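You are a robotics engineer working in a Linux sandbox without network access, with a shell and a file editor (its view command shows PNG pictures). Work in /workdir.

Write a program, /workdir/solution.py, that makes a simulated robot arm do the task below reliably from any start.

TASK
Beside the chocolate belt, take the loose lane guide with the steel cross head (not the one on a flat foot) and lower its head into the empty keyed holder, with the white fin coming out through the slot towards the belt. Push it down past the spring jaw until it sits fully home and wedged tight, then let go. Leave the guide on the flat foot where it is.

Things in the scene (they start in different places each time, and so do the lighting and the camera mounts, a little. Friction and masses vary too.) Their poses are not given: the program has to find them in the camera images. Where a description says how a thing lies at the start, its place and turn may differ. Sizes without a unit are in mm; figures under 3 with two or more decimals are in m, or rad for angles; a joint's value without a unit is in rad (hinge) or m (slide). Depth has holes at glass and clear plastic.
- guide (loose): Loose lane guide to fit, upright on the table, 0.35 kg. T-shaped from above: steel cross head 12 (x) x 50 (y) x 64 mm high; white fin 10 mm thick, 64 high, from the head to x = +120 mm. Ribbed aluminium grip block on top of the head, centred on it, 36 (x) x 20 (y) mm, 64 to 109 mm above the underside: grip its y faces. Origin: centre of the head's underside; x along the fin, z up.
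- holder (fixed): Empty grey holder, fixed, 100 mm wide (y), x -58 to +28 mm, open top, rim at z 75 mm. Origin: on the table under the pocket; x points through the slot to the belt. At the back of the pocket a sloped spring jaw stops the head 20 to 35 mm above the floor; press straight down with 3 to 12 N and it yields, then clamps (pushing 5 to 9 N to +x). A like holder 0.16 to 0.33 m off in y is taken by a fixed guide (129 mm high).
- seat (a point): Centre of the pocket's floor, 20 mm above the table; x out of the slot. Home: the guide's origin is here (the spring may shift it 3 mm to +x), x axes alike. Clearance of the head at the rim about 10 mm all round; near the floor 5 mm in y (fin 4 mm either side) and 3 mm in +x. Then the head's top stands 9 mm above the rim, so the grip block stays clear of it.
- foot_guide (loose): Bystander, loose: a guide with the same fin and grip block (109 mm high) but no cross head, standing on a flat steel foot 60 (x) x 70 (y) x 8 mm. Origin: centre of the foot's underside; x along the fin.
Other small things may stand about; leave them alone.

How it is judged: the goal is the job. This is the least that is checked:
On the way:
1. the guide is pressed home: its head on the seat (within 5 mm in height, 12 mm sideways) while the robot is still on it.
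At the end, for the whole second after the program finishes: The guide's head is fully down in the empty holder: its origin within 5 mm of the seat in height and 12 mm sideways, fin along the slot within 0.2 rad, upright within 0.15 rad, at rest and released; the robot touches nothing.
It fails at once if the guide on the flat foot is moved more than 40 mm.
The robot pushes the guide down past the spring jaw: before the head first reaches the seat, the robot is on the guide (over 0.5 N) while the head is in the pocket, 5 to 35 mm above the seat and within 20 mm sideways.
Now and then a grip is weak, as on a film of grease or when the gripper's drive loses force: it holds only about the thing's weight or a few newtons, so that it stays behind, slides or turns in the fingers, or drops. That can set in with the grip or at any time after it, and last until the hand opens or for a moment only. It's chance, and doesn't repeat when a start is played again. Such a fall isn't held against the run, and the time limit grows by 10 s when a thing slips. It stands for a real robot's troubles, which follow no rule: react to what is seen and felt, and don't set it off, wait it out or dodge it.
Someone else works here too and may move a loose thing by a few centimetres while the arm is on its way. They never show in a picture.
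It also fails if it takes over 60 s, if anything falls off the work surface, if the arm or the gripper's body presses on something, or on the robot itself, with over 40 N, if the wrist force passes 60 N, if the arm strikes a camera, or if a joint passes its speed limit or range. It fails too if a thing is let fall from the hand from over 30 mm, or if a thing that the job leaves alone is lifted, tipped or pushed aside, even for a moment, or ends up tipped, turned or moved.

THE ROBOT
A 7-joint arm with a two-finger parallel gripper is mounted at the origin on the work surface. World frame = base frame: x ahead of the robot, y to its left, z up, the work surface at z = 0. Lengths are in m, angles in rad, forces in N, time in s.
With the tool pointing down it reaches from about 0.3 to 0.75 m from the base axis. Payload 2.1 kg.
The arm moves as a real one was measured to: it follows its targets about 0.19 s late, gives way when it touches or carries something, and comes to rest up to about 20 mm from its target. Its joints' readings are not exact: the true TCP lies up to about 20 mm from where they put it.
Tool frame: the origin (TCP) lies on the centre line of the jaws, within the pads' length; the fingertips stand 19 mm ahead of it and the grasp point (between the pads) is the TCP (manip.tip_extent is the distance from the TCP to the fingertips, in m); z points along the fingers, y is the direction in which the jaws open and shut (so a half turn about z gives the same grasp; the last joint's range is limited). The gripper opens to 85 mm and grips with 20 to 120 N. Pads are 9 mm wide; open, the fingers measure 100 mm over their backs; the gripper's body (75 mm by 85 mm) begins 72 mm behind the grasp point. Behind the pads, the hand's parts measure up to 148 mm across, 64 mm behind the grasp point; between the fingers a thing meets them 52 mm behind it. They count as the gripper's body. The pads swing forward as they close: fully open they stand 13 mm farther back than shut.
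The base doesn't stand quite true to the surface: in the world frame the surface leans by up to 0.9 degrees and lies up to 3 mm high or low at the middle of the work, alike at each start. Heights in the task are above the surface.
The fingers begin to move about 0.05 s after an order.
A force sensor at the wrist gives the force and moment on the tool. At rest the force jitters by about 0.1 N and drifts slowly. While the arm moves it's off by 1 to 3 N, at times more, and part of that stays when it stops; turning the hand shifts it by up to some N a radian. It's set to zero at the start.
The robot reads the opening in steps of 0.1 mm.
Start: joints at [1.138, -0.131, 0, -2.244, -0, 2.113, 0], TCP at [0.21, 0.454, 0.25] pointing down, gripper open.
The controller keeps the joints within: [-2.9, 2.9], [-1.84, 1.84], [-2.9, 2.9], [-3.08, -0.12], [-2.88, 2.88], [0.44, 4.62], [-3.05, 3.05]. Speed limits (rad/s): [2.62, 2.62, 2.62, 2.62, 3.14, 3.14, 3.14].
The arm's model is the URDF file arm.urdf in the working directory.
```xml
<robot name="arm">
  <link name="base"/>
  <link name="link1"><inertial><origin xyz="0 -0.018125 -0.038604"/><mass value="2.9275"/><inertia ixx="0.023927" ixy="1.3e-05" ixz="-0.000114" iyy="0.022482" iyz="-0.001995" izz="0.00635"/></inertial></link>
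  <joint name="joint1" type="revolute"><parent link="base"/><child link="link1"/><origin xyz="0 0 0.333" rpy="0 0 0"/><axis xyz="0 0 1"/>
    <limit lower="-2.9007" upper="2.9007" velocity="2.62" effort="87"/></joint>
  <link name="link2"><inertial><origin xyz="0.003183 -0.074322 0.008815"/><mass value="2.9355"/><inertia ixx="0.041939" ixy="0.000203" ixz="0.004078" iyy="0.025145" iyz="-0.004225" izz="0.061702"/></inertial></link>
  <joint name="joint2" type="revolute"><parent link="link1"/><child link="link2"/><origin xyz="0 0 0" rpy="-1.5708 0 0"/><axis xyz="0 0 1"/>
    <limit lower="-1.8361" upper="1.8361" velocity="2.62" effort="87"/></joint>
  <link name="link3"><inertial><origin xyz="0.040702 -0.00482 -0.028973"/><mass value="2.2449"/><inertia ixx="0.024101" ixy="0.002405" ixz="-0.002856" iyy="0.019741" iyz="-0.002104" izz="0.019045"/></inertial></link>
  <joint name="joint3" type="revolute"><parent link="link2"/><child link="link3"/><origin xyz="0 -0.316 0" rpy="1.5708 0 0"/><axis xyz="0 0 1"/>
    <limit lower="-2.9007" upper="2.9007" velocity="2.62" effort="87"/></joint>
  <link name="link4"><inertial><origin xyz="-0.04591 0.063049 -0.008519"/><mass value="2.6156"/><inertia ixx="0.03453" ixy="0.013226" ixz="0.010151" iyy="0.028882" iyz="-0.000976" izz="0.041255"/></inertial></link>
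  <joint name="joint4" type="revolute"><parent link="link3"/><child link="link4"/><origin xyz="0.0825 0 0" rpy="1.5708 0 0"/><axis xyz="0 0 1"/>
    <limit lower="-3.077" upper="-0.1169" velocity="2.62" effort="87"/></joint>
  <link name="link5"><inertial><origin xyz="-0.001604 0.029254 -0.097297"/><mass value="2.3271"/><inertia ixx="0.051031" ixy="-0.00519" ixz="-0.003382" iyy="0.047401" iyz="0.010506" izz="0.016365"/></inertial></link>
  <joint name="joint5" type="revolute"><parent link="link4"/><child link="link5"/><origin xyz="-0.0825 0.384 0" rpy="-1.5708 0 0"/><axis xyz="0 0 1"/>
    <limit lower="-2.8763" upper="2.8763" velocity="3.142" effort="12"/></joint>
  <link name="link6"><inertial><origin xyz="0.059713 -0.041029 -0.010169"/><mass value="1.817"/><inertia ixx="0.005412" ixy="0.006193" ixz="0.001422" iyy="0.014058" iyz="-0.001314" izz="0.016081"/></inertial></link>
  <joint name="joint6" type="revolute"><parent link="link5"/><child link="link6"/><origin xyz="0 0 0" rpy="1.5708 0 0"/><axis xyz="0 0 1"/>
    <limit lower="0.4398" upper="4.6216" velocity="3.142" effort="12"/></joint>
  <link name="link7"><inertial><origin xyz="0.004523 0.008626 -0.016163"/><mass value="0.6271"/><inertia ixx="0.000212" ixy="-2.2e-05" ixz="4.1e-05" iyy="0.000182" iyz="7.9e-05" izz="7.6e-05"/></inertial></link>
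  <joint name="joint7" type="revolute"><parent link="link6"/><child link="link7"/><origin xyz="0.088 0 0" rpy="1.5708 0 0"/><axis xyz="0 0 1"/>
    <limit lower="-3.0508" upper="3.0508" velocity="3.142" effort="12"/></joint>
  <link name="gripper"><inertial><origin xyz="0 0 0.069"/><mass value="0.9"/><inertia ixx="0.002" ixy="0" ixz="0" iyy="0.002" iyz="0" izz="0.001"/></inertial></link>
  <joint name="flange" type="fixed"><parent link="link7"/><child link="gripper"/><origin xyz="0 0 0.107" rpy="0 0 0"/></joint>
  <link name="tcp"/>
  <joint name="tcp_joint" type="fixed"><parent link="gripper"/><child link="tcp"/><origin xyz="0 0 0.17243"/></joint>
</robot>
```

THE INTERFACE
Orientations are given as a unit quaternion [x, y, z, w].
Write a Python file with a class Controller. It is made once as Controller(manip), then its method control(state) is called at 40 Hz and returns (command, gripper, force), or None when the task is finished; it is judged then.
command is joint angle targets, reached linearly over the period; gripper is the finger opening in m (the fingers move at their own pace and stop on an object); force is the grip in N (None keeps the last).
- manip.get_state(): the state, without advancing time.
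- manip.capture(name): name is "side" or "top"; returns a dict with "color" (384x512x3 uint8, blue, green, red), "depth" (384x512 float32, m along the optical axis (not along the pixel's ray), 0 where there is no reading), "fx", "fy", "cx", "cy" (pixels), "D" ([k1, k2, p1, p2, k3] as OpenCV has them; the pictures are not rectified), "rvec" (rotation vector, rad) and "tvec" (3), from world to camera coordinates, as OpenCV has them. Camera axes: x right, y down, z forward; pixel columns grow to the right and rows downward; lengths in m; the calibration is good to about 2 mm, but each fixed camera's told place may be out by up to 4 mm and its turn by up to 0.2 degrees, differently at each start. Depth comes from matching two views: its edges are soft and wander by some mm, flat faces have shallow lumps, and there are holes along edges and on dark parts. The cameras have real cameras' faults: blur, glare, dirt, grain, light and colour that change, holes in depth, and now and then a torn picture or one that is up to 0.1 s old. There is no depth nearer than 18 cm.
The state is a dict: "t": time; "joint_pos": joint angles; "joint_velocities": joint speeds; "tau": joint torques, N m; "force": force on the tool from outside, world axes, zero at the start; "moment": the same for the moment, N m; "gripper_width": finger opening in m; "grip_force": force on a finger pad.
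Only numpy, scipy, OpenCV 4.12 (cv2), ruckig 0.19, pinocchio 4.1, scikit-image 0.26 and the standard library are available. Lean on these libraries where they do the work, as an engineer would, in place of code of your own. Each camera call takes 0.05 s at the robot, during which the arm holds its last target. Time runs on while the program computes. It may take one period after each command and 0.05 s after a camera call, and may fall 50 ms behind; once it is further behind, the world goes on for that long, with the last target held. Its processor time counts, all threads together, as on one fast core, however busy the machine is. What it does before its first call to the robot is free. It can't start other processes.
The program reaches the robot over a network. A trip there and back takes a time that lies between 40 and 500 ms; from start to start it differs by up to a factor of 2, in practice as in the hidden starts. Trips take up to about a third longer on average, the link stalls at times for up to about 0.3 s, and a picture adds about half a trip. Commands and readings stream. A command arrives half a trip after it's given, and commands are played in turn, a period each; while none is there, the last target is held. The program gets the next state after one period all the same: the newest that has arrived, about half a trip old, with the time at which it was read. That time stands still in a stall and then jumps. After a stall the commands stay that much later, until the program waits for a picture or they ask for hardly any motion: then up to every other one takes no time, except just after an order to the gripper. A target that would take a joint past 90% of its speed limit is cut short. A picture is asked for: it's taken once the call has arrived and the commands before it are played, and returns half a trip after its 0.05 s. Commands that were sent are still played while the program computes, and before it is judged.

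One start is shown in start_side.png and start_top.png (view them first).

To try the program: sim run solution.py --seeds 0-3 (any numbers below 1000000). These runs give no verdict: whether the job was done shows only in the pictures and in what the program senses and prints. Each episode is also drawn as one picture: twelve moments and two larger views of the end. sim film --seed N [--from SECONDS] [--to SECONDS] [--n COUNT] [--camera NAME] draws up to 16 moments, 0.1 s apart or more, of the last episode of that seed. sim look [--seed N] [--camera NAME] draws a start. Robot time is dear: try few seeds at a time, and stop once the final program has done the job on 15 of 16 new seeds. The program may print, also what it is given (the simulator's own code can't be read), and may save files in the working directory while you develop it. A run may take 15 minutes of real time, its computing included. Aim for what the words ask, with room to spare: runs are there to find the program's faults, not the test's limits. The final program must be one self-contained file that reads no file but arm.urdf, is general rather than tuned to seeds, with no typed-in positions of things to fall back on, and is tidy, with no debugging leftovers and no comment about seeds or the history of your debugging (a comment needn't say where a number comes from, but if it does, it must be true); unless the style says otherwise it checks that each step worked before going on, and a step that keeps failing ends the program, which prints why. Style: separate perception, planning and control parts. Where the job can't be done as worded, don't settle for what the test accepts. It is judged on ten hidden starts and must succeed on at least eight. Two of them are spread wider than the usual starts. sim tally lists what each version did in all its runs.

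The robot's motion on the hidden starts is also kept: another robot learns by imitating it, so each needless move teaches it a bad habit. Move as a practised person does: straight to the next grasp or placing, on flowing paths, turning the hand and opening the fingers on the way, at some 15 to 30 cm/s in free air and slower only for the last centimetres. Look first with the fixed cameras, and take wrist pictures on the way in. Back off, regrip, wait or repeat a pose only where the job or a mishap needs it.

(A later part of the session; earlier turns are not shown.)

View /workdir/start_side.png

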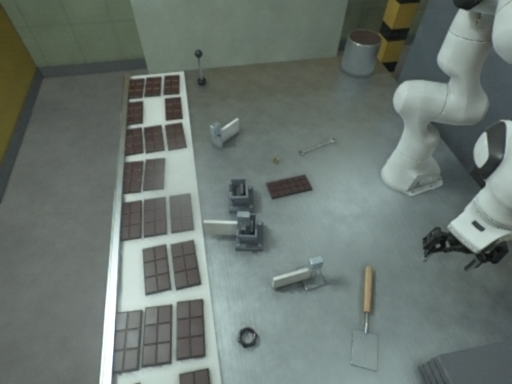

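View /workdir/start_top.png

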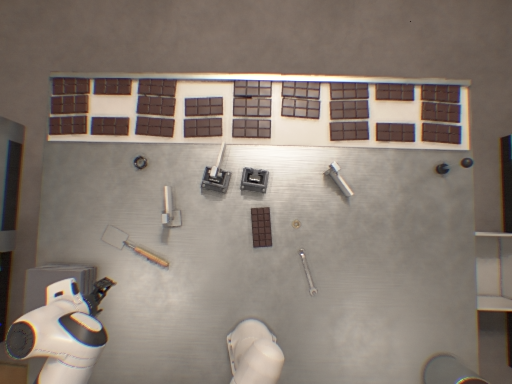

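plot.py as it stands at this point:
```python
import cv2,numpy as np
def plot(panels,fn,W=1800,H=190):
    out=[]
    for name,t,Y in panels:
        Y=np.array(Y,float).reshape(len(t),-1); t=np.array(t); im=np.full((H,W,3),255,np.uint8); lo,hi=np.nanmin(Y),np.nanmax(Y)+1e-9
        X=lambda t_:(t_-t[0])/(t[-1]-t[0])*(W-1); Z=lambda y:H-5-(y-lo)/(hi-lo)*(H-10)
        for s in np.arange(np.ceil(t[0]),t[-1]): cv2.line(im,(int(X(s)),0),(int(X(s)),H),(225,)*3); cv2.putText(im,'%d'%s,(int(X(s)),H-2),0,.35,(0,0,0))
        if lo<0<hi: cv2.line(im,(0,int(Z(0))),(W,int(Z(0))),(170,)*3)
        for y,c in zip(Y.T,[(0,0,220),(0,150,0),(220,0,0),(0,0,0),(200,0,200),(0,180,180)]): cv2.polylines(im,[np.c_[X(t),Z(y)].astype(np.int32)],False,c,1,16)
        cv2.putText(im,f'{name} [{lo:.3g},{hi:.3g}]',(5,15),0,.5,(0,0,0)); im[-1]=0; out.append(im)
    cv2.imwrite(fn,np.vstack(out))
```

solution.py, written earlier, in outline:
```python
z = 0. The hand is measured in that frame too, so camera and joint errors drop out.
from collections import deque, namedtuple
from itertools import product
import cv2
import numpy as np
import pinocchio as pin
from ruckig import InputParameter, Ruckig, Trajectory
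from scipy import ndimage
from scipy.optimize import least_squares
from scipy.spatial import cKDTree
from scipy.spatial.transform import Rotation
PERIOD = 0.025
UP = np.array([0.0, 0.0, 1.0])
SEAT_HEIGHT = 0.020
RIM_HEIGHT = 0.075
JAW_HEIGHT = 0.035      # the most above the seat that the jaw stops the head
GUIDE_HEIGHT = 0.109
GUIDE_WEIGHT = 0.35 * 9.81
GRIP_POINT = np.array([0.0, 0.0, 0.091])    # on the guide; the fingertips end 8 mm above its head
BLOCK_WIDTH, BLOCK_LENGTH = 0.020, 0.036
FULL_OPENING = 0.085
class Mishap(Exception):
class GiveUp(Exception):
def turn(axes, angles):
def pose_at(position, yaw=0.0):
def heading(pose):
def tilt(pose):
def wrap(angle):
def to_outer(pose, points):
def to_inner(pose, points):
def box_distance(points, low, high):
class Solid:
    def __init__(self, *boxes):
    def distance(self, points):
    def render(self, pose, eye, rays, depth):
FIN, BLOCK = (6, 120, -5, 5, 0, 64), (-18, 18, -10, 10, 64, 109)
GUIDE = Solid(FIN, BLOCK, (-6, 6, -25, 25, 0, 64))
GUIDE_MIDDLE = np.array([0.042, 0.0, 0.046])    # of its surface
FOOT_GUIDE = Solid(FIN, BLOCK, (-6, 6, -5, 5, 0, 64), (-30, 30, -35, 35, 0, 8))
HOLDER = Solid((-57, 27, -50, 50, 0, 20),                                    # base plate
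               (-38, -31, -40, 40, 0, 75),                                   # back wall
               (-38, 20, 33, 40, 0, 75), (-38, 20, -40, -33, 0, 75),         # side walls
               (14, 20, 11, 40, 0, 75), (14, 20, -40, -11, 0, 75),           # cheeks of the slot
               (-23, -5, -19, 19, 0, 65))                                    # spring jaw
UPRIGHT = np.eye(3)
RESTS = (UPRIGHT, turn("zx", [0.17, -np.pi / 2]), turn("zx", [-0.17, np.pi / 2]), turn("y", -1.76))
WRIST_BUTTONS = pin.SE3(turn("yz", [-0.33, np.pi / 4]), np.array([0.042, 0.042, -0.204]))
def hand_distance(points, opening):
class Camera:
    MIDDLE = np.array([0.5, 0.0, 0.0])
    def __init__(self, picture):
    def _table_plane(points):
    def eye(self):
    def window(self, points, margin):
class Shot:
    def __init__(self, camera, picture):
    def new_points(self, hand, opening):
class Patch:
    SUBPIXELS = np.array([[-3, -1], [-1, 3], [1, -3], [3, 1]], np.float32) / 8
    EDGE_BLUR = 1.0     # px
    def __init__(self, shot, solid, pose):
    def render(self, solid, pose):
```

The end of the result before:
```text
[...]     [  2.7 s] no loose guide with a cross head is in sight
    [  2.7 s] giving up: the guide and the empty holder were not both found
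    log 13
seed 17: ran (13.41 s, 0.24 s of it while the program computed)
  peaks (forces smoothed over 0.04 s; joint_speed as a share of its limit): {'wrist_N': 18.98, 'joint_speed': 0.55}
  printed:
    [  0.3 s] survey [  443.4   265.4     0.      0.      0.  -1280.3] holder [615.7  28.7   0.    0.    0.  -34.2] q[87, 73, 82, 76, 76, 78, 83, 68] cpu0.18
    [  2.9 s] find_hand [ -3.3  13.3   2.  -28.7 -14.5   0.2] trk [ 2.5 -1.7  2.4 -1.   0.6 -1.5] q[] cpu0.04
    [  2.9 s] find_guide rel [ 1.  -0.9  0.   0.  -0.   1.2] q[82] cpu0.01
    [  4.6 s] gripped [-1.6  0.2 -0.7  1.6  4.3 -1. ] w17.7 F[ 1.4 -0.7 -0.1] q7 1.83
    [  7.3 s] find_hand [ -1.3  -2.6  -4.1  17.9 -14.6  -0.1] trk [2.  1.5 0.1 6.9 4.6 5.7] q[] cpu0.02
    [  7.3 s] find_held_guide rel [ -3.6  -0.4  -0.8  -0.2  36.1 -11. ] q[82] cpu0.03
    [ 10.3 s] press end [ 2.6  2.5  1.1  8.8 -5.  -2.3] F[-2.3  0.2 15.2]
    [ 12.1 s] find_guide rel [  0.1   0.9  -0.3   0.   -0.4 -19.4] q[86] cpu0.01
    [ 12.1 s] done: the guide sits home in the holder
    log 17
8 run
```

```bash
cd /workdir; export OMP_NUM_THREADS=1 OPENBLAS_NUM_THREADS=1; cat > t5.py <<'E'
import pickle,sys,numpy as np,solution as S,cv2
from solution import *
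np.set_printoptions(precision=1,suppress=True,linewidth=200)
def v(p): return np.r_[p.translation,pin.rpy.matrixToRpy(p.rotation)]*1e3
j=S.fit_depth
def fd(*a):
    f=j(*a); print('     fit',len(a[2]),v(f.pose),round(f.gain),round(f.quality,2),round(judge(FOOT_GUIDE,f.pose,a[2]).gain)); return f
S.fit_depth=fd
log,pics,calls=pickle.load(open(f'logs/{sys.argv[1]}.pkl','rb'))
P=Perception(); sh=[P.shot(*p) for p in pics[:2]]; ims=[]
for s,p in zip(sh,pics):
    z=cv2.applyColorMap(np.clip(s.points[...,2]/.15*255,0,255).astype(np.uint8),cv2.COLORMAP_TURBO); z[s.depth==0]=0
    ims.append(np.vstack([z,p[1]['color']]))
cv2.imwrite('pics/h.png',cv2.resize(np.hstack(ims),None,fx=2,fy=2,interpolation=0))
pts=sh[1].new_points(pose_at([0,.5,.3]),.085)
for b in Grid.clusters(pts[pts[:,2]>.092],3): print(len(b),summit(b)*1e3)
P.survey(*sh,pose_at([0,.5,.3]),.085)
E
python3 t5.py 13; python3 - <<'E'
import pickle,numpy as np
from plot import plot
log,_,_=pickle.load(open('logs/16.pkl','rb'))
t=[l[0]['t'] for l in log]; T=np.array([l[5] for l in log]); q=np.array([l[0]['joint_pos'] for l in log])
plot([(f'j{j+1}',t,np.c_[T[:,j],q[:,j]]) for j in range(7)],'pics/a.png',H=140,W=1400)
E
```

View /workdir/pics/h.png

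View /workdir/pics/a.png

```text
2744 [229.4 436.3 602.9]
504 [229.9 634.7 158.8]
5 [245.2 526.5 409.4]
57 [ 409.7 -400.   111.8]
49 [585.8 224.9 110.9]
77 [600.  120.4 129.6]
     fit 1 [ 409.7 -401.2    0.     0.     0.  -106. ] 278 0.75 329
     fit 1 [  590.    227.4     0.      0.      0.  -1821.3] 66 0.24 36
     fit 1 [ 602.7 -264.     0.     0.     0.   -68.2] 436 0.77 -128
     fit 1 [ 612.  -263.5    0.     0.     0.   -16.5] 400 0.78 -221
     fit 1 [ 612.  -263.5    0.     0.     0.   -16.5] 400 0.78 -221
     fit 2 [ 612.  -263.4    0.     0.     0.   -42.2] 829 0.77 -351
     fit 2 [ 418.1 -401.6    0.     0.     0.  -105. ] 633 0.75 708
Traceback (most recent call last):
  File "/workdir/t5.py", line 17, in <module>
    P.survey(*sh,pose_at([0,.5,.3]),.085)
    ~~~~~~~~^^^^^^^^^^^^^^^^^^^^^^^^^^^^^
  File "/workdir/solution.py", line 373, in survey
    raise Mishap("no loose guide with a cross head is in sight")
solution.Mishap: no loose guide with a cross head is in sight
```

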